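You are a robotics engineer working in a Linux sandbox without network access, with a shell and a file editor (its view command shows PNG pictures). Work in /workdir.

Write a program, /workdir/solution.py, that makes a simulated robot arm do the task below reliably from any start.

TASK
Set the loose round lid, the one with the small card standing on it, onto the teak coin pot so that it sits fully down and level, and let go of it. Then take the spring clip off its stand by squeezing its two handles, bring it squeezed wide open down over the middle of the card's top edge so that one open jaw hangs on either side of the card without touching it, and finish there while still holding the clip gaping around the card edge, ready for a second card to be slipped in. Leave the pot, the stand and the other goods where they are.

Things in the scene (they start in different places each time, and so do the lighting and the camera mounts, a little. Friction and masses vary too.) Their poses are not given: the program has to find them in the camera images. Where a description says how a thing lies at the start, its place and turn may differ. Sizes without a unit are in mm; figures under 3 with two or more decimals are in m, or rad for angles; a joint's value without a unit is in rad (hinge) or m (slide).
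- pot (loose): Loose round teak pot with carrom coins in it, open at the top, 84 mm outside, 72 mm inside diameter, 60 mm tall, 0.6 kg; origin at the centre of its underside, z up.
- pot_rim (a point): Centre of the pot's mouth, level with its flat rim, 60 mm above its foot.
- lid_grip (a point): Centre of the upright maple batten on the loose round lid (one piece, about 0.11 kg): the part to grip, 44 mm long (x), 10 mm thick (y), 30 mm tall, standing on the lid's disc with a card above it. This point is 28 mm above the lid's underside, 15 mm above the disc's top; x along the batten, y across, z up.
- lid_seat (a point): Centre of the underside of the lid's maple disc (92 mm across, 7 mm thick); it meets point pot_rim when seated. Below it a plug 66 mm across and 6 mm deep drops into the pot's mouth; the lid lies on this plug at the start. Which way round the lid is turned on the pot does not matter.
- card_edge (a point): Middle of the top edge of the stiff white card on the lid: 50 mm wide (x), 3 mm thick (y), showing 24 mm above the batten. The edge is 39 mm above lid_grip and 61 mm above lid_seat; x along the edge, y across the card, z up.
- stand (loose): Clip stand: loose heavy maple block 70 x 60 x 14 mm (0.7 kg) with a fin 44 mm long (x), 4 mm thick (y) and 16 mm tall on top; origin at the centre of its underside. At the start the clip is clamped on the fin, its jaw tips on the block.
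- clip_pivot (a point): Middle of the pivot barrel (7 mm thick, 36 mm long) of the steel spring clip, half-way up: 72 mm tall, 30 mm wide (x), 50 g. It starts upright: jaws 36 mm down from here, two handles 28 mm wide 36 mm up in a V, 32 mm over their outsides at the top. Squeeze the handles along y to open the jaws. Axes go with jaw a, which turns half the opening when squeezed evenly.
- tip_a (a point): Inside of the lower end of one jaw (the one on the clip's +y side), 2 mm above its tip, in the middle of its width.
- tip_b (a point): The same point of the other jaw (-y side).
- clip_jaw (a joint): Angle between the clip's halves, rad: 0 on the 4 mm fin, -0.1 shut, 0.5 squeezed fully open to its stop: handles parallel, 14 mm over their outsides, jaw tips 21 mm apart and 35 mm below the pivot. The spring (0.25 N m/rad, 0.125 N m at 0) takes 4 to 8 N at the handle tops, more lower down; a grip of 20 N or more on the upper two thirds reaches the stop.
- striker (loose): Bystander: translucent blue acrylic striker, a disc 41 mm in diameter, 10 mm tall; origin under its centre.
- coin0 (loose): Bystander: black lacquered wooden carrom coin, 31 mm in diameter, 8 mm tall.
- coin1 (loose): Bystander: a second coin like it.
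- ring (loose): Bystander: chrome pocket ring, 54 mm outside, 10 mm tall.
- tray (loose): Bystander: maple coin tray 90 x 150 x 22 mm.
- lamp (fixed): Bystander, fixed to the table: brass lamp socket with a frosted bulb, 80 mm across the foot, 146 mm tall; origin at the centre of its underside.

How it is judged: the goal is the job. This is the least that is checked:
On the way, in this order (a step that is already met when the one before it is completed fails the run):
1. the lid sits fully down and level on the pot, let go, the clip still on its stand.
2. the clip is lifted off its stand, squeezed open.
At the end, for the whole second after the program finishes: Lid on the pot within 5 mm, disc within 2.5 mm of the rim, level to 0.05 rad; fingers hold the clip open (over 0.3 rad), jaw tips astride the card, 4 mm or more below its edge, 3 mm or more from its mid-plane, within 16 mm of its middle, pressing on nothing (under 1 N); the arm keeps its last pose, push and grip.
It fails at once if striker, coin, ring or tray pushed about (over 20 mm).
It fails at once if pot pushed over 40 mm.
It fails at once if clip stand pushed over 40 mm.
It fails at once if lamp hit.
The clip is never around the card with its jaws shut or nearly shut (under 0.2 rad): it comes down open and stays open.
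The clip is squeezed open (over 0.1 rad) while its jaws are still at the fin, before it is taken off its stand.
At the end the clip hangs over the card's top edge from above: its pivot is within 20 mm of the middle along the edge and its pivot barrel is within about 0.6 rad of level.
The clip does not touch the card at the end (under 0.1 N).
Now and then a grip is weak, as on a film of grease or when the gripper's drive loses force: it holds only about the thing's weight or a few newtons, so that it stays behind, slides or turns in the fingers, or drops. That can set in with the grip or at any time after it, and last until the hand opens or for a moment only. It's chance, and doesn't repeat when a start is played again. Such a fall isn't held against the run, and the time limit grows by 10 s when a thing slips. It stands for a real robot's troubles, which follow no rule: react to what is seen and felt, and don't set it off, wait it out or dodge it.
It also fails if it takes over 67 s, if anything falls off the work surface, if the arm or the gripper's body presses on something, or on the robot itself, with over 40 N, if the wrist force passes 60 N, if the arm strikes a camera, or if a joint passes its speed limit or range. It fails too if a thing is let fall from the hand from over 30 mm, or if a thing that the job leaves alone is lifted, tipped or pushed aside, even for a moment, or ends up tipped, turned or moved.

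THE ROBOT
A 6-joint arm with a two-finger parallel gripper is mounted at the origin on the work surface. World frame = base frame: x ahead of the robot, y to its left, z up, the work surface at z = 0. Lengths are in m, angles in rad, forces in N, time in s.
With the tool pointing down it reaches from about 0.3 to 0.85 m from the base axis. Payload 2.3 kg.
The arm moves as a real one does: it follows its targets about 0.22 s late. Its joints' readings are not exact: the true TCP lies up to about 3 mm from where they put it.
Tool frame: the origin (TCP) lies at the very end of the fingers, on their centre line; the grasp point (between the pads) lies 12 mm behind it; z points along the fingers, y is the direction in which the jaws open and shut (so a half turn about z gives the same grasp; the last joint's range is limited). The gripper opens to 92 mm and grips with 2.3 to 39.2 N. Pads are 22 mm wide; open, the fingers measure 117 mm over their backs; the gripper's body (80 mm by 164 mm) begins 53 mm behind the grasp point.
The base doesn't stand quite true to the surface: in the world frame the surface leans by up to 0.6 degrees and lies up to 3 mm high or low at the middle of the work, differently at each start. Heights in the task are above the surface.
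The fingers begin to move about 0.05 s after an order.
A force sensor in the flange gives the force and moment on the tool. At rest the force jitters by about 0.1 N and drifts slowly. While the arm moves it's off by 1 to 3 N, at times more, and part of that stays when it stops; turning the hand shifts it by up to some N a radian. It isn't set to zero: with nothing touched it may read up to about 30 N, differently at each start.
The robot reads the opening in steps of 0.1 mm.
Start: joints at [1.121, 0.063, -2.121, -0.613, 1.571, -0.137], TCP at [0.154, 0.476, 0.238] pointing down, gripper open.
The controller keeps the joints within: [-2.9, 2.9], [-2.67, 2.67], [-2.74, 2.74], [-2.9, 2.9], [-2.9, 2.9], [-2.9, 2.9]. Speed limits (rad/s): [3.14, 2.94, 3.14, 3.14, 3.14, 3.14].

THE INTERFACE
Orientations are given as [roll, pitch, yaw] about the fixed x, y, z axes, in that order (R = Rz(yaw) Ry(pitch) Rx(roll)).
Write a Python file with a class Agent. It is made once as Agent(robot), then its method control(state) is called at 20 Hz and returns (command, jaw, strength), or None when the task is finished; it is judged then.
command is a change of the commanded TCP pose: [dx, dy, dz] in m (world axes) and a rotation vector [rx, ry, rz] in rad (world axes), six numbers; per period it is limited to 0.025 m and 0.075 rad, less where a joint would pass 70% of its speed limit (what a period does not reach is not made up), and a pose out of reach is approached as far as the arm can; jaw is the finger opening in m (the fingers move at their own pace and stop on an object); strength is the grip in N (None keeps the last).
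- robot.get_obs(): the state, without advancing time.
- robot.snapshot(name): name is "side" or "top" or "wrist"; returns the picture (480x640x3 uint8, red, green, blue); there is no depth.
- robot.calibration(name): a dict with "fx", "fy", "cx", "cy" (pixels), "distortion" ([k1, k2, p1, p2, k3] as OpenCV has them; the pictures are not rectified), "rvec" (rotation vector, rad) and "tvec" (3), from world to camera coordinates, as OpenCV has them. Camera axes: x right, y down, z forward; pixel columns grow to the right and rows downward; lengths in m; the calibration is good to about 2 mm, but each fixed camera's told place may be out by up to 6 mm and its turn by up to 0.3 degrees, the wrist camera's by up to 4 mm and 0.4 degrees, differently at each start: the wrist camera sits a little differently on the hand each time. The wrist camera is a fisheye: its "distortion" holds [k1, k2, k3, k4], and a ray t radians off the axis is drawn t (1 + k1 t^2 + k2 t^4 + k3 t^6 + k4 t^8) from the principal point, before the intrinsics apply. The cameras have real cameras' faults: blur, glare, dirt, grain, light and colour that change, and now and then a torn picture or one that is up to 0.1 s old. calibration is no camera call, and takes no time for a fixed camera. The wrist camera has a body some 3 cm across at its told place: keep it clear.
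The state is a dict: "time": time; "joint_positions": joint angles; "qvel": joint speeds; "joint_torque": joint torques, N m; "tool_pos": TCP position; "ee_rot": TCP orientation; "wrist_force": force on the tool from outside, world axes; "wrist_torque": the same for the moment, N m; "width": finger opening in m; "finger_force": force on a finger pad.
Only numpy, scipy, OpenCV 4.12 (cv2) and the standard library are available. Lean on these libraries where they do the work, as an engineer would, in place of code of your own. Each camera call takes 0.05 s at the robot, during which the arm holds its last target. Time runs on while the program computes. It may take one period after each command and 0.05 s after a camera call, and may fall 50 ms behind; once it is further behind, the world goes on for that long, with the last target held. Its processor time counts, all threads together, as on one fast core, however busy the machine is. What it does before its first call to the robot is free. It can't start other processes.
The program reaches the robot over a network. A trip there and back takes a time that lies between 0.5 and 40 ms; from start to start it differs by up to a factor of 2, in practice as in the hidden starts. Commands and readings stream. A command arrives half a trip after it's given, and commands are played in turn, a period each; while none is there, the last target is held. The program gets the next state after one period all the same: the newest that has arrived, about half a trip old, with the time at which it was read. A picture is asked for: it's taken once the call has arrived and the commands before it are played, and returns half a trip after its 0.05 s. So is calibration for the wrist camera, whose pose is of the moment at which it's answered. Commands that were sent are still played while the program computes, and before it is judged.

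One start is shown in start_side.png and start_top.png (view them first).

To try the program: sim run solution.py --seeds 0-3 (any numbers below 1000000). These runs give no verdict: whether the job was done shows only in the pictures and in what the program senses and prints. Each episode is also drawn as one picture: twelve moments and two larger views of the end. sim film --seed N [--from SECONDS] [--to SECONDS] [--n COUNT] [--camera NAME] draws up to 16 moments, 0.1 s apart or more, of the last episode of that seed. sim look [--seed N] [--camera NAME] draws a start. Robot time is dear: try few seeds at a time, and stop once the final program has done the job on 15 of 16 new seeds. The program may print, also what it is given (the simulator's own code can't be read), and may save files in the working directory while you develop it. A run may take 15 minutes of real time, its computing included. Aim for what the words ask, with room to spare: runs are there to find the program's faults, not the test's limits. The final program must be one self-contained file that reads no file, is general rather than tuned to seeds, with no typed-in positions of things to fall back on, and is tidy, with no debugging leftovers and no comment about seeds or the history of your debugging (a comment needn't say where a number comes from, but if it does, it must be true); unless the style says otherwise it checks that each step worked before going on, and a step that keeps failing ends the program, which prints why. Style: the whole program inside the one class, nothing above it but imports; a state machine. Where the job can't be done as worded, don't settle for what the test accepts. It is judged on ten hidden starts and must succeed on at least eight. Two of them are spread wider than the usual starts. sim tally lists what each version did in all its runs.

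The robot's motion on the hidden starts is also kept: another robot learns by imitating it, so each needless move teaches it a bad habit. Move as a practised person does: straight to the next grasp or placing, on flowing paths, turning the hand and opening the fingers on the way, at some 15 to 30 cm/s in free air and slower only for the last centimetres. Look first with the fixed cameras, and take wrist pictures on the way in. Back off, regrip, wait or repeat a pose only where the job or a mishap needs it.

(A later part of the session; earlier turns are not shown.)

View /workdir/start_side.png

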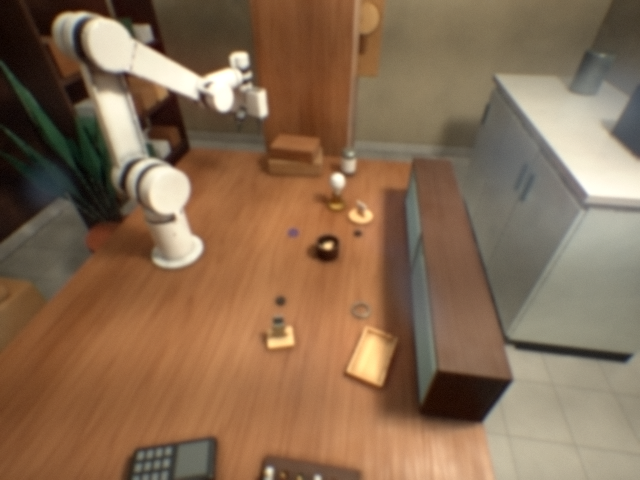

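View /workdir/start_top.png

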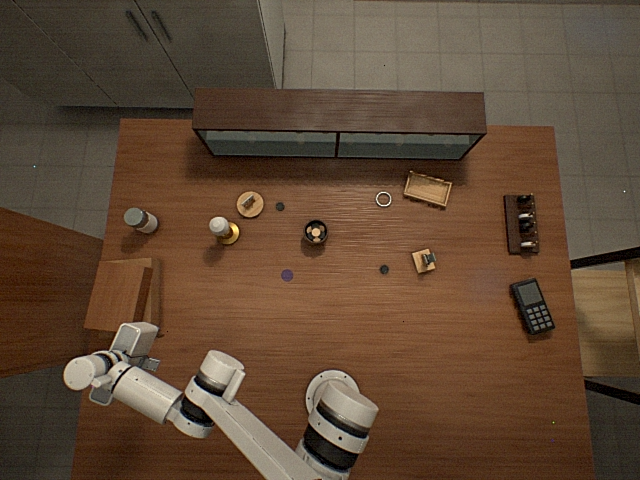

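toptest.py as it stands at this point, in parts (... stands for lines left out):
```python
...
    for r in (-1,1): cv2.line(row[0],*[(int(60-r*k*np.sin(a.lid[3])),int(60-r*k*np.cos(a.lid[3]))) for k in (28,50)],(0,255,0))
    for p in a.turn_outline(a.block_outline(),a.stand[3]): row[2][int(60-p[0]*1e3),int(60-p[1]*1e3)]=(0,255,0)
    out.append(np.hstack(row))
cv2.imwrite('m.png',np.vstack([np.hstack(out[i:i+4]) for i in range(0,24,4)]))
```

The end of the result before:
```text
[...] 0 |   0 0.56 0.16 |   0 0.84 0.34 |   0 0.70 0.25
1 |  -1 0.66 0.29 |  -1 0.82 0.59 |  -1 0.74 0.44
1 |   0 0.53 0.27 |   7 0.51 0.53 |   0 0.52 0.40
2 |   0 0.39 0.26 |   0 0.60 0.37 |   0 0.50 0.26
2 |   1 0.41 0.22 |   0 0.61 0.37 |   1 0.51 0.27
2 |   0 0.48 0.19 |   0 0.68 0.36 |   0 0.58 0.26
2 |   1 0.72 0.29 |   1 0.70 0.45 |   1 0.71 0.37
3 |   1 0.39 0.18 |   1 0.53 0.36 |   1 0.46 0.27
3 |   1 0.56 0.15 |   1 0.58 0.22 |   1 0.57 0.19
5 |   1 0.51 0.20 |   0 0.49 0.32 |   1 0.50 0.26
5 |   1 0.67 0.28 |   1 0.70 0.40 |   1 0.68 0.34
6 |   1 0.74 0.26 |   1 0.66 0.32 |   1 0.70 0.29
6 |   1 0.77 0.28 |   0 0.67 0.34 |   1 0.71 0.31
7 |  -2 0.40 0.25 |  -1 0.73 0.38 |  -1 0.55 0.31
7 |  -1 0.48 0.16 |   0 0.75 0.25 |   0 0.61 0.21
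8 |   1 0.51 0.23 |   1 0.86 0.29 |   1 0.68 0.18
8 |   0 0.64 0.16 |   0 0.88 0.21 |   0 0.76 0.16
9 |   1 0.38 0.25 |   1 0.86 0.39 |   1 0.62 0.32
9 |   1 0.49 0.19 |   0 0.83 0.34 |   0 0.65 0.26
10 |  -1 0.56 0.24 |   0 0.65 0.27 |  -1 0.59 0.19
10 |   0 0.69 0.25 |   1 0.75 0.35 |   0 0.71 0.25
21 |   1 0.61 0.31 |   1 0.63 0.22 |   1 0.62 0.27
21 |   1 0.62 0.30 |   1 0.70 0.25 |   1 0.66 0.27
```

```bash
cd /workdir; python3 - <<'E'
s=open('solution.py').read()
def rep(a,b):
    global s
    assert s.count(a)==1,(s.count(a),a)
    s=s.replace(a,b)
def between(a,b,new):
    global s
    i=s.index(a);j=s.index(b,i) if b else len(s);s=s[:i]+new+s[j:]
between("    def sheet(","    # -------------------------------------------------------------- outlines",'''    def sheet(self, view, area, z, cell):
        """A view redrawn on the level plane at z, and what of it is free."""
        turn = view["turn"].as_matrix()
        to_ray = np.column_stack([turn[:, 0] * cell, turn[:, 1] * cell, turn @ [area[0], area[2], z] + view["shift"]])
        size = (round((area[1] - area[0]) / cell), round((area[3] - area[2]) / cell))
        maps = self.lens(view).initUndistortRectifyMap(view["K"], view["D"], np.linalg.inv(to_ray), np.eye(3),
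                                                       size, cv2.CV_32FC1)
        return (cv2.remap(view["log"], *maps, cv2.INTER_LINEAR, borderMode=cv2.BORDER_REPLICATE),
                cv2.remap(view["free"], *maps, cv2.INTER_NEAREST))

    def slopes(self, view, area, z, cell, tone):
        """Edge directions on a sheet as complex numbers, faded out where the edges are weak.

        A tone of one row gives the way to the brighter side. With more rows the angles are
        doubled, so that an edge counts whichever side is brighter.
        """
        image, free = self.sheet(view, area, z, cell)
        mixes = [cv2.GaussianBlur(image @ row, (0, 0), 0.9) for row in tone]
        slopes = np.array([cv2.Sobel(mix, -1, 1, 0) + 1j * cv2.Sobel(mix, -1, 0, 1) for mix in mixes], np.complex64)
        power = (np.abs(slopes) ** 2).sum(axis=0)
        power += 4 * np.median(power[::3, ::3]) + 1e-6
        if len(tone) == 1:
            return free * slopes[0] / np.sqrt(power), 1
        return free * (slopes ** 2).sum(axis=0) / power, 2

''')
between("    @staticmethod\n    def agreement","    @staticmethod\n    def peak",'''    @staticmethod
    def agreement(slopes, outline, cell):
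        """How well the edges follow the outline (-1 to 1), for each place of its origin."""
        field, order = slopes
        offsets = np.round(outline[:, :2] / cell).astype(int)
        reach = np.abs(offsets).max()
        real, imag = np.pad(field.real, reach), np.pad(field.imag, reach)
        total = np.zeros(field.shape, np.float32)
        for (i, j), normal in zip(offsets + reach, (outline[:, 3] + 1j * outline[:, 4]) ** order / len(outline)):
            window = np.s_[j:j + field.shape[0], i:i + field.shape[1]]
            cv2.scaleAdd(real[window], normal.real, total, total)
            cv2.scaleAdd(imag[window], normal.imag, total, total)
        return total

''')
rep("def search(self, view, outline, guess, reach, yaws=(0.0,)):","def search(self, view, outline, guess, reach, tone, yaws=(0.0,)):")
rep("guess[2] + outline[0, 2], cell)","guess[2] + outline[0, 2], cell, tone)")
between("    def fit(","    def card_yaw",'''    def fit(self, view, outline, pose, tone, turns=False):
        """Refine a pose on the picture's edges; also gives the share of the outline that fits."""
        prior = pose.copy()
        stiffness = np.array([0, 0, 50, 0 if turns else 250])
        tangent = np.cross([0, 0, 1.0], outline[:, 3:])
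        image = cv2.GaussianBlur(view["log"], (0, 0), 0.8)

        def pixels(p, points):
            return self.project(view, p[:3] + self.turned(points, p[3]))

        for window in (3.5, 2.0):
            at = pixels(pose, outline[:, :3])
            run = pixels(pose, outline[:, :3] + 0.001 * tangent) - at
            normal = run[:, ::-1] * [-1, 1] / np.linalg.norm(run, axis=1, keepdims=True)
            offsets = np.arange(-window, window + 0.01, 0.25)
            across = at[:, None] + offsets[:, None] * normal[:, None]
            ahead, behind = (self.sample(image, across + side * normal[:, None]) @ tone.T for side in (0.75, -0.75))
            if len(tone) == 1:
                rise = (np.exp(ahead) - np.exp(behind))[..., 0]
            else:
                rise = 100 * np.linalg.norm(ahead - behind, axis=-1)
            rise = gaussian_filter1d(rise, 1.5, axis=1, mode="nearest")
            best = rise.argmax(axis=1)
            free = self.sample(view["free"], at, cv2.INTER_NEAREST) > 0
            good = free & (best > 0) & (best < len(offsets) - 1) & (rise.max(axis=1) > 1)
            if good.sum() < 15:
                return pose, 0.0
            edge, normal = (at + offsets[best, None] * normal)[good], normal[good]

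            def misfit(p):
                return ((pixels(p, outline[good, :3]) - edge) * normal).sum(axis=1)

            pose = least_squares(lambda p: np.r_[misfit(p), stiffness * (p - prior)], pose, loss="cauchy",
                                 f_scale=window / 4, x_scale=[1e-3, 1e-3, 1e-3, 0.03], ftol=1e-3, max_nfev=10).x
        return pose, (np.abs(misfit(pose)) < 0.8).sum() / max(free.sum(), len(outline) / 2)

    def find_maple(self, view, outline, guesses, reach, yaws=(0.0,)):
        """The pose of a maple part near one of the guesses, or None, and how well it fits.

        Maple is brighter than the table except in glare, so any edge is the second choice.
        """
        found = None, 0.58
        for tone, handicap in ((self.GREEN, 0.0), (self.ANY_EDGE, 0.08)):
            pose, score = max((self.search(view, outline, guess, reach, tone, yaws) for guess in guesses),
                              key=lambda result: result[1])
            pose, share = self.fit(view, outline, pose, tone, turns=len(yaws) > 1)
            print("   maple", len(tone), pose, round(score, 2), round(share, 2))
            if share - handicap > found[1]:
                found = pose, share - handicap
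            if found[1] > 0.75:
                break
        return found

''')
between("    @staticmethod\n    def sample(","    def sheet(",'''    @staticmethod
    def sample(image, pixels, method=cv2.INTER_LINEAR):
        grid = np.atleast_3d(pixels.T).T.astype(np.float32) if pixels.ndim == 2 else pixels.astype(np.float32)
        return cv2.remap(image, grid, None, method, borderMode=cv2.BORDER_REPLICATE).reshape(
            pixels.shape[:-1] + image.shape[2:])

'''.replace("np.atleast_3d(pixels.T).T.astype(np.float32) if pixels.ndim == 2 else pixels.astype(np.float32)","pixels.reshape(len(pixels), -1, 2).astype(np.float32)"))
rep(", map_coordinates","")
rep('''    # Grips:''','''    # Mixes of log red, green and blue in which edges are sought
    GREEN, BLUE = np.float32([[0, 1, 0]]), np.float32([[0, 0, 1]])
    ANY_EDGE = np.float32([[0, 1, 0], [-2.5, 2.5, 0]])
    GREY = np.float32([-1, 0, 1])             # high on steel and white, low on wood

    # Grips:''')
between("    def find_things(","    def sighting(",'''    def find_things(self, view):
        """Place the pot, lid, lamp and stand from a top view; False if one is not clear."""
        area, cell = self.WORK_AREA, 0.002
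        taken, scores = [], []

        def claim(score):
            for xy in taken:
                cv2.circle(score, tuple(int(v) for v in (xy - area[::2]) / cell), round(0.07 / cell), -1, -1)
            xy, best = self.peak(score, area, cell)
            taken.append(xy)
            scores.append(best)
            cv2.circle(score, tuple(int(v) for v in (xy - area[::2]) / cell), 15, -1, -1); self.second = getattr(self, "second", []) + [score.max()]
            return np.r_[xy, 0.0, 0.0]

        def rings(z, radius, tone, bright_inside=True):
            return self.agreement(self.slopes(view, area, z, cell, tone),
                                  self.circle(radius, z, bright_inside, 36), cell)

        def greyness(z):
            grey = self.sheet(view, area, z, cell)[0] @ self.GREY
            return np.tanh((cv2.GaussianBlur(grey, (0, 0), 0.008 / cell) - cv2.blur(grey, (55, 55))) / 0.15)

        self.pot = claim((rings(0.055, 0.039, self.GREEN, False) + rings(self.COIN_TOP, self.COIN_R, self.GREEN)) / 2)
        self.lid = claim(np.maximum(rings(self.LID_TOP, self.LID_R, self.GREEN),
                                    rings(self.LID_TOP, self.LID_R, self.ANY_EDGE)))
        bulb = self.LAMP_TOP - self.BULB_R
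        foot = cv2.dilate(rings(0.008, self.FOOT_R, self.ANY_EDGE), np.ones((3, 3)))
        self.lamp = claim(0.45 * rings(bulb, self.BULB_R, self.BLUE) + 0.4 * foot + 0.15 * greyness(bulb))
        slopes = self.slopes(view, area, self.BLOCK_TOP, cell, self.GREEN)
        yaws = np.arange(0, np.pi, np.pi / 24)
        block = self.block_outline()
        oblong = np.max([self.agreement(slopes, self.turn_outline(block[::3], yaw), cell) for yaw in yaws], axis=0)
        self.stand = claim(0.8 * oblong + 0.2 * greyness(0.06))
        self.stand = self.search(view, block, self.stand, 0.008, self.GREEN, yaws)[0]
        self.lid[3] = self.card_yaw(view, self.lid)
        print("top", self.lid, self.pot, self.lamp, self.stand, np.round(scores, 2), np.round(self.second, 2))
        return min(scores) > 0.4

    def see_lid(self, view, guess, reach):
        lid = self.find_maple(view, self.circle(self.LID_R, self.LID_TOP), [guess], reach)[0]
        if lid is not None:
            edge = lid[:3] + self.circle(0.012, self.CARD_TOP, count=12)[:, :3]
            hidden = self.sample(view["free"], self.project(view, edge), cv2.INTER_NEAREST).mean() < 0.8
            lid[3] = guess[3] if hidden else self.card_yaw(view, lid)
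        print("lid", lid)
        return lid

    def see_held_lid(self, view):
        """Where the held lid's underside is, from the TCP in the hand's level axes, and how sure that is."""
        hand = view["hand"]
        for hangs in ([self.hang + 0.002], np.arange(self.LID_GRIP_Z, self.CARD_TOP, 0.008)):
            lid, share = self.find_maple(view, self.circle(self.LID_R, self.LID_TOP),
                                         [hand - [0, 0, hang, 0] for hang in hangs], 0.015)
            if lid is not None:
                offset = self.turned(lid[:3] - hand[:3], -hand[3])
                print("held", offset, round(share, 2))
                if abs(offset[1]) < 0.0055:
                    return offset, share
        return None, 0.0

    def see_pot(self, view, guess):
        lid = view["hand"][:3] + self.turned(self.in_hand, view["hand"][3])
        self.blank(view, lid + self.circle(self.LID_R + 0.003, self.LID_TOP)[:, :3])
        rim = np.r_[self.circle(self.POT_R, self.POT_TOP, False), self.circle(self.MOUTH_R, self.POT_TOP, False)]
        coin = self.circle(self.COIN_R, self.COIN_TOP)
        pot, score = self.search(view, coin, guess, 0.03, self.GREEN)
        pot, share = self.fit(view, np.r_[rim, coin], pot, self.GREEN)
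        print("pot", pot, round(score, 2), round(share, 2))
        return pot if score > 0.6 and share > 0.45 else None

    def see_stand(self, view, guess, reach):
        yaws = guess[3] + np.r_[-0.13, 0, 0.13, np.pi / 2 - 0.13, np.pi / 2, np.pi / 2 + 0.13]
        return self.find_maple(view, self.block_outline(), [guess], reach, yaws)[0]

''')
rep("BULB_R, LAMP_TOP = 0.029, 0.146","FOOT_R, BULB_R, LAMP_TOP = 0.040, 0.029, 0.146")
between("    def clip_strip(",None,'''    def clip_strips(self):
        """Crosswise edges of brightness and of greyness in a wrist picture of the held clip."""
        view = self.wrist_view()
        end = view["hand"][:3] + self.turned([0.018, 0, self.PIVOT - self.CLIP_GRIP_Z], view["hand"][3])
        column, row = self.project(view, end[None])[0].round().astype(int)
        strip = cv2.GaussianBlur(view["log"][row - 30:row + 80, column - 13:column + 13], (0, 0), 1.2)
        return [cv2.Sobel(strip @ mix, -1, 0, 1) for mix in (np.float32([1, 0, 0]), self.GREY)]

    def clip_moved(self):
        """Whether the clip has slid or turned in the fingers since it was gripped."""
        match = sum(cv2.matchTemplate(now, then[18:-18], cv2.TM_CCOEFF_NORMED)[:, 0]
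                    for now, then in zip(self.clip_strips(), self.as_gripped)) / 2
        shift = np.abs(np.arange(len(match)) - 18)
        print("barrel", match.argmax() - 18, match[shift <= 2].max(), match[shift > 3].max())
        return match[shift > 3].max() > match[shift <= 2].max() + 0.05
''')
rep("self.gripped_strip = self.clip_strip(self.wrist_view())","self.as_gripped = self.clip_strips()")
rep('''        sightings, views = [], []
''','''        sightings, surest = [], 0.0
''')
rep('''            held = self.see_held_lid(view)
            yield self.advance()
            if held is not None:
                self.in_hand = held
                sightings += self.sighting(view, self.see_pot(view, self.pot))
''','''            offset, share = self.see_held_lid(view)
            if offset is not None and share > surest - 0.1:
                self.in_hand, surest = offset, max(share, surest)
            yield self.advance()
            sightings += self.sighting(view, self.see_pot(view, self.pot))
''')
rep('''        if not sightings:
            return self.retry("lid and pot are not both to be seen"''','''        if not sightings:
            return self.retry("the pot is not to be seen"''')
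rep('''        self.held, self.hang = "lid", self.target[2] - self.lid[2]
''','''        self.held, self.hang = "lid", self.LID_GRIP_Z
        self.in_hand = self.turned(self.lid[:3] - self.hand()[:3], -self.target[3]) * [1, 0, 1]
''')
open('solution.py','w').write(s)
E
sed -i 's/range(24)/range(60)/; s/range(0,24,4)/range(0,60,5)/; s/i:i+4/i:i+5/' toptest.py; OMP_NUM_THREADS=1 OPENCV_FOR_THREADS_NUM=1 python3 toptest.py | awk 'NR%2{print (NR-1)/2,$0} NR==48'
cat > reall.py <<'E'
from replay import *
import time
for s in sys.argv[1:]:
    a,D=agent(s);print('==',s);a.hang=.021;a.in_hand=np.array([0,0,-.022])
    for p in D['pics']:
        t=time.process_time();v=a.place_view(p['im'],p['track'])
        if p['state']=='reach_lid':a.see_lid(v,p['lid'],.03)
        elif p['state']=='carry_lid':
            o,_=a.see_held_lid(v)
            if o is not None:a.in_hand=o
            a.see_pot(v,p['pot'])
        elif p['state']=='release_lid':a.see_lid(v,np.r_[v['hand'][:3]+a.turned(a.in_hand,v['hand'][3]),0],.012)
        elif p['state']=='reach_clip':print('stand',a.see_stand(v,p['stand'],.03))
        else: continue
        print('      t %.3f'%(time.process_time()-t))
E
OMP_NUM_THREADS=1 OPENCV_FOR_THREADS_NUM=1 python3 reall.py 4 6 7 1
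```

View /workdir/m.png

```text
0 top [0.6   0.188 0.    2.205] [ 0.418 -0.314  0.     0.   ] [0.608 0.424 0.    0.   ] [ 0.4982 -0.0338  0.      1.1781] [0.86 0.94 0.84 0.95] [0.62 0.48 0.42 0.64]
1 top [ 0.518 -0.218  0.     1.19 ] [0.4   0.184 0.    0.   ] [0.616 0.332 0.    0.   ] [0.5877 0.1062 0.     2.2253] [0.91 0.99 0.77 0.83] [0.56 0.47 0.48 0.62]
2 top [0.54  0.264 0.    1.82 ] [ 0.62  -0.114  0.     0.   ] [0.68  0.296 0.    0.   ] [ 0.5422 -0.2603  0.      2.4871] [0.82 0.99 0.71 0.93] [0.54 0.5  0.4  0.67]
3 top [ 0.492 -0.376  0.     0.63 ] [0.39  0.332 0.    0.   ] [0.57  0.304 0.    0.   ] [ 0.5722 -0.0138  0.      2.7489] [0.77 0.99 0.58 0.99] [0.51 0.46 0.47 0.71]
4 top [0.538 0.126 0.    1.855] [0.592 0.    0.    0.   ] [0.586 0.35  0.    0.   ] [ 0.5107 -0.1683  0.      1.8326] [0.91 0.97 0.75 0.93] [0.54 0.5  0.4  0.73]
5 top [ 0.676 -0.002  0.     2.17 ] [ 0.478 -0.206  0.     0.   ] [0.576 0.44  0.    0.   ] [0.4107 0.3447 0.     0.2618] [0.91 0.99 0.78 0.9 ] [0.64 0.48 0.43 0.62]
6 top [0.444 0.028 0.    1.82 ] [ 0.578 -0.26   0.     0.   ] [0.61 0.36 0.   0.  ] [0.5382 0.1922 0.     0.    ] [0.84 0.98 0.7  0.96] [0.52 0.45 0.41 0.63]
7 top [0.48 0.18 0.   2.73] [ 0.462 -0.338  0.     0.   ] [0.536 0.37  0.    0.   ] [0.6002 0.0702 0.     0.7854] [0.73 0.98 0.75 0.92] [0.61 0.44 0.39 0.71]
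8 top [ 0.428 -0.252  0.     0.175] [0.442 0.07  0.    0.   ] [0.558 0.314 0.    0.   ] [0.5582 0.1727 0.     0.3927] [0.94 0.99 0.82 0.99] [0.68 0.58 0.44 0.75]
9 top [0.424 0.358 0.    1.855] [ 0.508 -0.244  0.     0.   ] [0.524 0.266 0.    0.   ] [ 0.6802 -0.0853  0.      0.7854] [0.86 0.93 0.79 0.9 ] [0.58 0.5  0.4  0.64]
10 top [0.594 0.288 0.    2.66 ] [ 0.438 -0.22   0.     0.   ] [0.562 0.398 0.    0.   ] [ 0.5622 -0.0398  0.      0.5236] [0.93 0.99 0.81 0.98] [0.57 0.47 0.4  0.65]
11 top [ 0.628 -0.246  0.     0.805] [ 0.4   -0.114  0.     0.   ] [0.658 0.332 0.    0.   ] [0.5162 0.2842 0.     0.6545] [0.87 0.99 0.79 0.91] [0.66 0.45 0.4  0.62]
12 top [0.56  0.172 0.    0.63 ] [ 0.5   -0.168  0.     0.   ] [0.602 0.338 0.    0.   ] [0.4302 0.1422 0.     0.2618] [0.8  0.99 0.77 0.98] [0.61 0.54 0.51 0.71]
13 top [0.464 0.416 0.    0.21 ] [ 0.492 -0.202  0.     0.   ] [0.63  0.336 0.    0.   ] [ 0.5942 -0.0598  0.      0.2618] [0.84 0.93 0.69 0.99] [0.58 0.47 0.34 0.52]
14 top [ 0.554 -0.254  0.     0.665] [0.422 0.158 0.    0.   ] [0.596 0.374 0.    0.   ] [ 0.6927 -0.0793  0.      1.1781] [0.87 0.96 0.74 0.94] [0.48 0.53 0.41 0.74]
15 top [ 0.558 -0.182  0.     2.03 ] [0.67  0.012 0.    0.   ] [0.54  0.324 0.    0.   ] [0.5782 0.1817 0.     1.8326] [0.7  0.98 0.76 0.84] [0.65 0.47 0.41 0.65]
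16 top [0.54  0.202 0.    2.135] [ 0.36 -0.3   0.    0.  ] [0.602 0.422 0.    0.   ] [0.6382 0.0262 0.     2.618 ] [0.67 0.97 0.77 0.94] [0.49 0.45 0.39 0.6 ]
17 top [ 0.502 -0.238  0.     0.175] [ 0.596 -0.142  0.     0.   ] [0.53 0.33 0.   0.  ] [0.5262 0.2082 0.     0.2618] [0.76 0.99 0.81 0.98] [0.56 0.52 0.47 0.64]
18 top [ 0.386 -0.222  0.     2.24 ] [ 0.512 -0.012  0.     0.   ] [0.498 0.426 0.    0.   ] [0.5707 0.2942 0.     0.7854] [0.96 0.95 0.78 0.83] [0.55 0.54 0.43 0.65]
19 top [ 0.514 -0.216  0.     0.07 ] [0.464 0.194 0.    0.   ] [0.662 0.286 0.    0.   ] [0.4442 0.0722 0.     2.7489] [0.87 0.89 0.75 0.95] [0.56 0.54 0.45 0.69]
20 top [ 0.446 -0.374  0.     1.995] [ 0.5   -0.046  0.     0.   ] [0.596 0.394 0.    0.   ] [0.5682 0.1302 0.     2.8798] [0.91 0.98 0.78 0.99] [0.65 0.45 0.41 0.7 ]
21 top [0.714 0.066 0.    3.115] [ 0.408 -0.348  0.     0.   ] [0.684 0.276 0.    0.   ] [0.5162 0.2642 0.     2.8798] [0.82 0.96 0.66 0.82] [0.53 0.54 0.43 0.71]
22 top [0.59  0.076 0.    0.21 ] [ 0.43  -0.256  0.     0.   ] [0.602 0.412 0.    0.   ] [0.4682 0.3802 0.     2.3562] [0.83 0.99 0.68 0.92] [0.55 0.54 0.49 0.71]
23 top [0.48  0.24  0.    2.065] [ 0.704 -0.038  0.     0.   ] [0.582 0.354 0.    0.   ] [ 0.4142 -0.2358  0.      1.9635] [0.62 0.99 0.76 0.98] [0.56 0.53 0.46 0.71]
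   t 0.09262794099999994
24 top [0.554 0.31  0.    0.945] [ 0.576 -0.062  0.     0.   ] [0.554 0.448 0.    0.   ] [ 0.5737 -0.2678  0.      1.4399] [0.82 0.98 0.68 0.94] [0.68 0.49 0.42 0.7 ]
25 top [0.528 0.212 0.    1.715] [ 0.418 -0.322  0.     0.   ] [0.532 0.338 0.    0.   ] [0.5612 0.0437 0.     1.309 ] [0.74 0.98 0.76 0.88] [0.52 0.5  0.44 0.73]
26 top [ 0.514 -0.284  0.     3.01 ] [0.598 0.28  0.    0.   ] [0.51  0.412 0.    0.   ] [0.5922 0.0047 0.     0.2618] [0.87 0.99 0.78 0.98] [0.55 0.53 0.45 0.65]
27 top [0.442 0.19  0.    3.045] [0.624 0.078 0.    0.   ] [0.53  0.394 0.    0.   ] [ 0.4482 -0.1118  0.      1.5708] [0.65 0.98 0.75 0.96] [0.47 0.47 0.42 0.69]
28 top [ 0.504 -0.208  0.     0.63 ] [0.54  0.328 0.    0.   ] [0.568 0.446 0.    0.   ] [ 0.5802 -0.0023  0.      1.5708] [0.86 0.98 0.77 0.81] [0.56 0.54 0.5  0.7 ]
29 top [0.368 0.3   0.    3.01 ] [0.626 0.094 0.    0.   ] [0.51  0.342 0.    0.   ] [ 0.3882 -0.2778  0.      0.9163] [0.76 0.97 0.54 0.86] [0.6  0.46 0.45 0.71]
30 top [ 0.502 -0.022  0.     0.49 ] [ 0.422 -0.174  0.     0.   ] [0.594 0.296 0.    0.   ] [0.4322 0.2722 0.     0.6545] [0.85 0.98 0.71 0.98] [0.63 0.51 0.41 0.62]
31 top [0.526 0.092 0.    1.995] [ 0.586 -0.282  0.     0.   ] [0.642 0.368 0.    0.   ] [ 0.6002 -0.0118  0.      3.0107] [0.79 0.98 0.76 0.92] [0.59 0.45 0.38 0.61]
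32 top [ 0.502 -0.142  0.     0.385] [ 0.596 -0.034  0.     0.   ] [0.552 0.29  0.    0.   ] [0.4632 0.3842 0.     1.9635] [0.9  0.98 0.73 0.83] [0.57 0.45 0.42 0.64]
33 top [0.434 0.148 0.    1.54 ] [ 0.464 -0.128  0.     0.   ] [0.634 0.31  0.    0.   ] [0.6382 0.0602 0.     2.4871] [0.96 0.97 0.74 0.81] [0.55 0.45 0.44 0.67]
34 top [ 0.576 -0.244  0.     1.505] [0.618 0.024 0.    0.   ] [0.548 0.4   0.    0.   ] [0.4322 0.2412 0.     2.0944] [0.76 0.98 0.74 0.94] [0.56 0.48 0.44 0.74]
35 top [ 0.466 -0.04   0.     1.435] [ 0.51  -0.296  0.     0.   ] [0.506 0.456 0.    0.   ] [0.4102 0.1217 0.     2.2253] [0.82 0.96 0.78 0.97] [0.55 0.45 0.57 0.68]
36 top [0.52  0.    0.    2.835] [0.43 0.13 0.   0.  ] [0.538 0.276 0.    0.   ] [ 0.5547 -0.2453  0.      2.4871] [0.9  0.99 0.74 0.98] [0.59 0.53 0.46 0.66]
37 top [0.53  0.302 0.    2.765] [ 0.532 -0.074  0.     0.   ] [0.66 0.28 0.   0.  ] [ 0.3567 -0.3218  0.      1.4399] [0.85 0.98 0.8  0.97] [0.55 0.49 0.42 0.65]
38 top [ 0.398 -0.352  0.     1.225] [ 0.59  -0.076  0.     0.   ] [0.554 0.328 0.    0.   ] [0.5087 0.0927 0.     1.1781] [0.81 0.98 0.78 0.98] [0.54 0.49 0.46 0.77]
39 top [0.512 0.052 0.    1.19 ] [0.364 0.228 0.    0.   ] [0.614 0.348 0.    0.   ] [ 0.5717 -0.2318  0.      2.3562] [0.92 0.94 0.77 0.83] [0.58 0.64 0.41 0.6 ]
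40 top [ 0.574 -0.01   0.     0.56 ] [0.502 0.314 0.    0.   ] [0.512 0.494 0.    0.   ] [ 0.5002 -0.2438  0.      2.2253] [0.74 0.99 0.83 0.9 ] [0.61 0.49 0.38 0.69]
41 top [ 0.666 -0.076  0.     1.575] [ 0.57  -0.188  0.     0.   ] [0.59 0.36 0.   0.  ] [0.5767 0.1322 0.     2.7489] [0.73 0.99 0.78 0.98] [0.69 0.48 0.43 0.65]
42 top [0.482 0.346 0.    2.17 ] [ 0.586 -0.038  0.     0.   ] [0.624 0.302 0.    0.   ] [ 0.4742 -0.2898  0.      1.0472] [0.74 0.99 0.79 0.86] [0.67 0.51 0.43 0.75]
43 top [ 0.558 -0.016  0.     0.665] [0.36  0.308 0.    0.   ] [0.506 0.362 0.    0.   ] [ 0.4822 -0.1618  0.      2.7489] [0.84 0.99 0.81 0.98] [0.57 0.51 0.44 0.71]
44 top [ 0.572 -0.04   0.     1.785] [0.534 0.232 0.    0.   ] [0.576 0.38  0.    0.   ] [ 0.5417 -0.2633  0.      1.1781] [0.71 0.99 0.56 0.89] [0.64 0.52 0.47 0.6 ]
45 top [0.466 0.244 0.    2.45 ] [ 0.44  -0.212  0.     0.   ] [0.626 0.314 0.    0.   ] [ 0.5302 -0.0398  0.      1.9635] [0.95 0.99 0.77 0.89] [0.53 0.5  0.36 0.66]
46 top [0.532 0.124 0.    0.84 ] [ 0.606 -0.134  0.     0.   ] [0.598 0.35  0.    0.   ] [ 0.5037 -0.2338  0.      1.309 ] [0.79 0.98 0.79 0.81] [0.67 0.51 0.43 0.68]
47 top [ 0.588 -0.278  0.     1.925] [0.588 0.238 0.    0.   ] [0.588 0.368 0.    0.   ] [ 0.5802 -0.0718  0.      3.0107] [0.8  0.98 0.59 0.99] [0.53 0.44 0.46 0.67]
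48 top [ 0.526 -0.164  0.     3.01 ] [ 0.496 -0.014  0.     0.   ] [0.69  0.274 0.    0.   ] [0.5122 0.1762 0.     1.0472] [0.85 0.97 0.72 0.93] [0.63 0.49 0.41 0.66]
49 top [0.494 0.06  0.    2.485] [0.588 0.284 0.    0.   ] [0.554 0.488 0.    0.   ] [ 0.4562 -0.3053  0.      0.6545] [0.75 0.97 0.67 0.89] [0.59 0.49 0.42 0.75]
50 top [0.432 0.354 0.    1.435] [ 0.466 -0.348  0.     0.   ] [0.594 0.356 0.    0.   ] [ 0.5887 -0.0318  0.      2.0944] [0.66 0.98 0.76 0.96] [0.61 0.49 0.45 0.72]
51 top [ 0.452 -0.358  0.     2.065] [0.626 0.102 0.    0.   ] [0.508 0.458 0.    0.   ] [0.4567 0.3147 0.     2.0944] [0.9  0.98 0.82 0.87] [0.6  0.47 0.46 0.67]
52 top [ 0.458 -0.208  0.     1.225] [0.502 0.184 0.    0.   ] [0.558 0.434 0.    0.   ] [0.5002 0.0537 0.     0.    ] [0.95 0.99 0.76 0.99] [0.61 0.51 0.56 0.7 ]
53 top [ 0.492 -0.114  0.     0.49 ] [ 0.528 -0.004  0.     0.   ] [0.614 0.284 0.    0.   ] [0.4947 0.3782 0.     1.5708] [0.87 0.96 0.77 0.82] [0.62 0.5  0.4  0.72]
54 top [ 0.416 -0.112  0.     1.995] [0.518 0.192 0.    0.   ] [0.576 0.34  0.    0.   ] [ 0.5782 -0.1558  0.      1.0472] [0.94 0.97 0.77 0.87] [0.63 0.53 0.45 0.7 ]
55 top [ 0.628 -0.014  0.     1.645] [ 0.424 -0.298  0.     0.   ] [0.618 0.364 0.    0.   ] [0.4957 0.3862 0.     2.0944] [0.89 0.97 0.81 0.77] [0.63 0.53 0.45 0.59]
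56 top [0.448 0.148 0.    0.42 ] [ 0.446 -0.166  0.     0.   ] [0.626 0.31  0.    0.   ] [0.5657 0.0102 0.     1.5708] [0.94 0.98 0.78 0.83] [0.64 0.46 0.49 0.67]
57 top [ 0.482 -0.2    0.     1.015] [ 0.63  -0.016  0.     0.   ] [0.564 0.476 0.    0.   ] [0.4922 0.1602 0.     1.0472] [0.85 0.99 0.81 0.98] [0.63 0.47 0.45 0.66]
58 top [0.616 0.312 0.    1.715] [0.492 0.152 0.    0.   ] [0.56  0.452 0.    0.   ] [ 0.3767 -0.2958  0.      2.4871] [0.82 0.98 0.79 0.9 ] [0.59 0.47 0.41 0.69]
59 top [ 0.53  -0.038  0.     0.875] [0.442 0.282 0.    0.   ] [0.6   0.358 0.    0.   ] [ 0.4997 -0.2618  0.      0.6545] [0.72 0.98 0.66 0.88] [0.63 0.49 0.43 0.59]
== 4
   maple 1 [ 0.5488  0.1203 -0.0062  0.    ] 0.68 0.98
lid [ 0.5488  0.1203 -0.0062  1.855 ]
      t 0.019
   maple 1 [ 0.5392  0.1281 -0.0032  0.    ] 0.75 0.98
lid [ 0.5392  0.1281 -0.0032  1.89  ]
      t 0.015
   maple 1 [0.5441 0.1153 0.0676 0.    ] 0.13 0.43
   maple 2 [0.5442 0.113  0.0654 0.    ] 0.27 0.65
   maple 1 [ 0.5463  0.1057  0.0387 -0.    ] 0.19 0.31
   maple 2 [ 0.5441  0.1132  0.0659 -0.    ] 0.27 0.6
pot [ 0.6068  0.0049  0.0012 -0.    ] 0.6 0.24
      t 0.064
   maple 1 [0.5588 0.0731 0.0825 0.    ] 0.18 0.36
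   maple 2 [ 0.5553  0.0871  0.0837 -0.    ] 0.19 0.7
held [-0.0011  0.0002 -0.0218] 0.62
pot [ 0.5952 -0.0014 -0.0026  0.    ] 0.84 0.88
      t 0.027
   maple 1 [ 0.5737  0.073   0.0816 -0.    ] 0.21 0.27
   maple 2 [ 0.5639  0.0669  0.084  -0.    ] 0.26 0.59
   maple 1 [ 0.5741  0.0709  0.0844 -0.    ] 0.21 0.27
   maple 2 [ 0.5635  0.0662  0.08   -0.    ] 0.25 0.61
pot [ 0.5957  0.0016 -0.0028  0.    ] 0.88 0.92
      t 0.052
   maple 1 [ 0.5139  0.0335  0.0913 -0.    ] 0.13 0.27
   maple 2 [ 0.5071  0.0497  0.0904 -0.    ] 0.23 0.59
   maple 1 [0.5179 0.0354 0.0652 0.    ] 0.13 0.32
   maple 2 [ 0.5063  0.0492  0.0874 -0.    ] 0.21 0.64
pot [ 0.5947  0.0021 -0.0037  0.    ] 0.79 0.92
      t 0.056
   maple 1 [0.5175 0.032  0.1117 0.    ] 0.12 0.33
   maple 2 [0.5124 0.0474 0.1106 0.    ] 0.28 0.83
held [ 0.0004  0.0006 -0.022 ] 0.75
pot [ 0.5964  0.0016 -0.0024  0.    ] 0.82 0.91
      t 0.027
   maple 1 [0.5276 0.0246 0.1112 0.    ] 0.15 0.22
   maple 2 [0.5299 0.0364 0.1133 0.    ] 0.29 0.8
held [ 0.0003  0.0006 -0.0218] 0.72
pot [ 0.5954  0.0019 -0.0027  0.    ] 0.84 0.94
      t 0.029
   maple 1 [ 0.5142  0.0333  0.0867 -0.    ] 0.11 0.34
   maple 2 [ 0.5066  0.0492  0.0905 -0.    ] 0.24 0.74
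held [-0.0008  0.0003 -0.0216] 0.66
pot [ 0.5956  0.002  -0.0034  0.    ] 0.8 0.91
      t 0.031
   maple 1 [0.5175 0.032  0.1115 0.    ] 0.12 0.37
   maple 2 [0.5124 0.0474 0.1104 0.    ] 0.28 0.85
held [ 0.0004  0.0006 -0.0219] 0.77
pot [ 0.5964  0.0016 -0.0023  0.    ] 0.82 0.89
      t 0.030
   maple 1 [ 0.5288  0.0232  0.1132 -0.    ] 0.15 0.32
   maple 2 [0.5304 0.036  0.113  0.    ] 0.29 0.8
held [ 0.0003  0.0005 -0.0217] 0.72
pot [ 0.5959  0.0015 -0.0031  0.    ] 0.84 0.95
      t 0.028
   maple 1 [ 0.5143  0.0337  0.0874 -0.    ] 0.11 0.31
   maple 2 [ 0.5065  0.0491  0.0907 -0.    ] 0.24 0.72
held [-0.0008  0.0002 -0.0214] 0.64
pot [ 0.5956  0.002  -0.0034  0.    ] 0.8 0.91
      t 0.029
   maple 1 [0.5181 0.0323 0.1089 0.    ] 0.12 0.27
   maple 2 [0.5117 0.0477 0.1097 0.    ] 0.27 0.8
held [ 0.0004  0.0005 -0.022 ] 0.72
pot [0.5981 0.0011 0.0006 0.    ] 0.82 0.91
      t 0.027
   maple 1 [0.5287 0.0235 0.1133 0.    ] 0.15 0.24
   maple 2 [0.5304 0.0361 0.1132 0.    ] 0.29 0.76
held [ 0.0003  0.0005 -0.0218] 0.68
pot [ 0.5959  0.0016 -0.0031  0.    ] 0.84 0.94
      t 0.030
== 6
   maple 1 [ 0.4516  0.0185 -0.0007  0.    ] 0.49 0.92
lid [ 0.4516  0.0185 -0.0007  1.89  ]
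      t 0.012
   maple 1 [ 0.4435  0.0302  0.0028 -0.    ] 0.77 0.98
lid [0.4435 0.0302 0.0028 1.785 ]
      t 0.012
   maple 1 [ 0.5267 -0.1483  0.0777  0.    ] 0.23 0.68
   maple 2 [ 0.5269 -0.1486  0.0789 -0.    ] 0.36 0.91
held [-0.0001 -0.     -0.0227] 0.83
pot [ 0.5787 -0.2554  0.0021  0.    ] 0.94 0.82
      t 0.023
   maple 1 [ 0.5387 -0.1748  0.0814 -0.    ] 0.23 0.7
   maple 2 [ 0.5389 -0.1747  0.0814 -0.    ] 0.34 0.94
held [-0.0001 -0.0001 -0.0226] 0.86
pot [ 0.5789 -0.2556  0.0018  0.    ] 0.92 0.9
      t 0.024
   maple 1 [ 0.5481 -0.1945  0.0838 -0.    ] 0.27 0.7
   maple 2 [ 0.5482 -0.1942  0.0828  0.    ] 0.35 0.81
held [ 0.0001 -0.0003 -0.0226] 0.73
pot [ 0.5786 -0.2552  0.002   0.    ] 0.91 0.87
      t 0.025
   maple 1 [ 0.5799 -0.2559  0.0577  0.    ] 0.29 0.56
   maple 2 [ 0.5798 -0.2554  0.0557  0.    ] 0.28 0.7
lid [ 0.5798 -0.2554  0.0557  0.    ]
      t 0.017
   maple 1 [0.5375 0.1941 0.0059 0.0631] 0.62 0.7
   maple 2 [0.5376 0.1939 0.0062 0.0627] 0.55 0.7
stand [0.5375 0.1941 0.0059 0.0631]
      t 0.024
   maple 1 [0.5372 0.194  0.0025 0.0615] 0.78 0.88
stand [0.5372 0.194  0.0025 0.0615]
      t 0.013
== 7
   maple 1 [0.4824 0.1752 0.     0.    ] 0.97 1.0
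lid [0.4824 0.1752 0.     2.695 ]
      t 0.011
   maple 1 [ 0.4778  0.1812  0.0023 -0.    ] 0.8 0.98
lid [0.4778 0.1812 0.0023 2.695 ]
      t 0.010
   maple 1 [ 0.4664 -0.2203  0.0795 -0.    ] 0.59 0.94
held [ 0.0002  0.     -0.0229] 0.94
pot [ 0.4581 -0.3373 -0.0035  0.    ] 0.92 0.71
      t 0.016
   maple 1 [ 0.4657 -0.243   0.0809 -0.    ] 0.58 0.87
held [ 0.0002  0.0001 -0.023 ] 0.87
pot [ 0.4577 -0.337  -0.0041  0.    ] 0.91 0.75
      t 0.021
   maple 1 [ 0.4648 -0.265   0.0821 -0.    ] 0.58 0.98
held [ 0.0002 -0.     -0.0229] 0.98
pot [ 0.4574 -0.342  -0.0037  0.    ] 0.93 0.81
      t 0.017
   maple 1 [ 0.4587 -0.3373  0.0515 -0.    ] 0.51 0.95
lid [ 0.4587 -0.3373  0.0515  0.    ]
      t 0.009
   maple 1 [ 0.6003  0.0784 -0.0003  0.8476] 0.53 0.77
stand [ 0.6003  0.0784 -0.0003  0.8476]
      t 0.012
   maple 1 [ 0.5978  0.0741 -0.0004  0.8762] 0.64 0.68
   maple 2 [0.5972 0.073  0.0017 0.8752] 0.45 0.69
stand [ 0.5978  0.0741 -0.0004  0.8762]
      t 0.023
== 1
   maple 1 [ 0.5207 -0.2276 -0.0014  0.    ] 0.75 1.0
lid [ 0.5207 -0.2276 -0.0014  1.225 ]
      t 0.011
   maple 1 [ 0.5211 -0.2286 -0.0021  0.    ] 0.73 0.96
lid [ 0.5211 -0.2286 -0.0021  1.26  ]
      t 0.012
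   maple 1 [0.4341 0.068  0.0801 0.    ] 0.61 1.0
held [-0.0004 -0.0001 -0.0224] 1.0
pot [0.4027 0.1735 0.0012 0.    ] 0.83 0.76
      t 0.017
   maple 1 [0.4259 0.0946 0.0815 0.    ] 0.6 0.98
held [-0.0002 -0.     -0.0223] 0.98
pot [0.4009 0.1798 0.0008 0.    ] 0.88 0.81
      t 0.016
   maple 1 [0.4203 0.1138 0.0826 0.    ] 0.6 0.98
held [-0.0002 -0.     -0.0222] 0.98
pot [0.403  0.1733 0.0007 0.    ] 0.92 0.79
      t 0.016
   maple 1 [ 0.4035  0.1736  0.053  -0.    ] 0.5 1.0
lid [0.4035 0.1736 0.053  0.    ]
      t 0.009
   maple 1 [0.591  0.1022 0.0077 2.2521] 0.66 0.71
   maple 2 [0.5892 0.1033 0.0117 2.2507] 0.57 0.83
stand [0.5892 0.1033 0.0117 2.2507]
      t 0.026
   maple 1 [ 0.5939  0.0979 -0.0032  2.2538] 0.84 0.72
   maple 2 [0.5926 0.0992 0.0018 2.2561] 0.79 0.79
stand [ 0.5939  0.0979 -0.0032  2.2538]
      t 0.022
```

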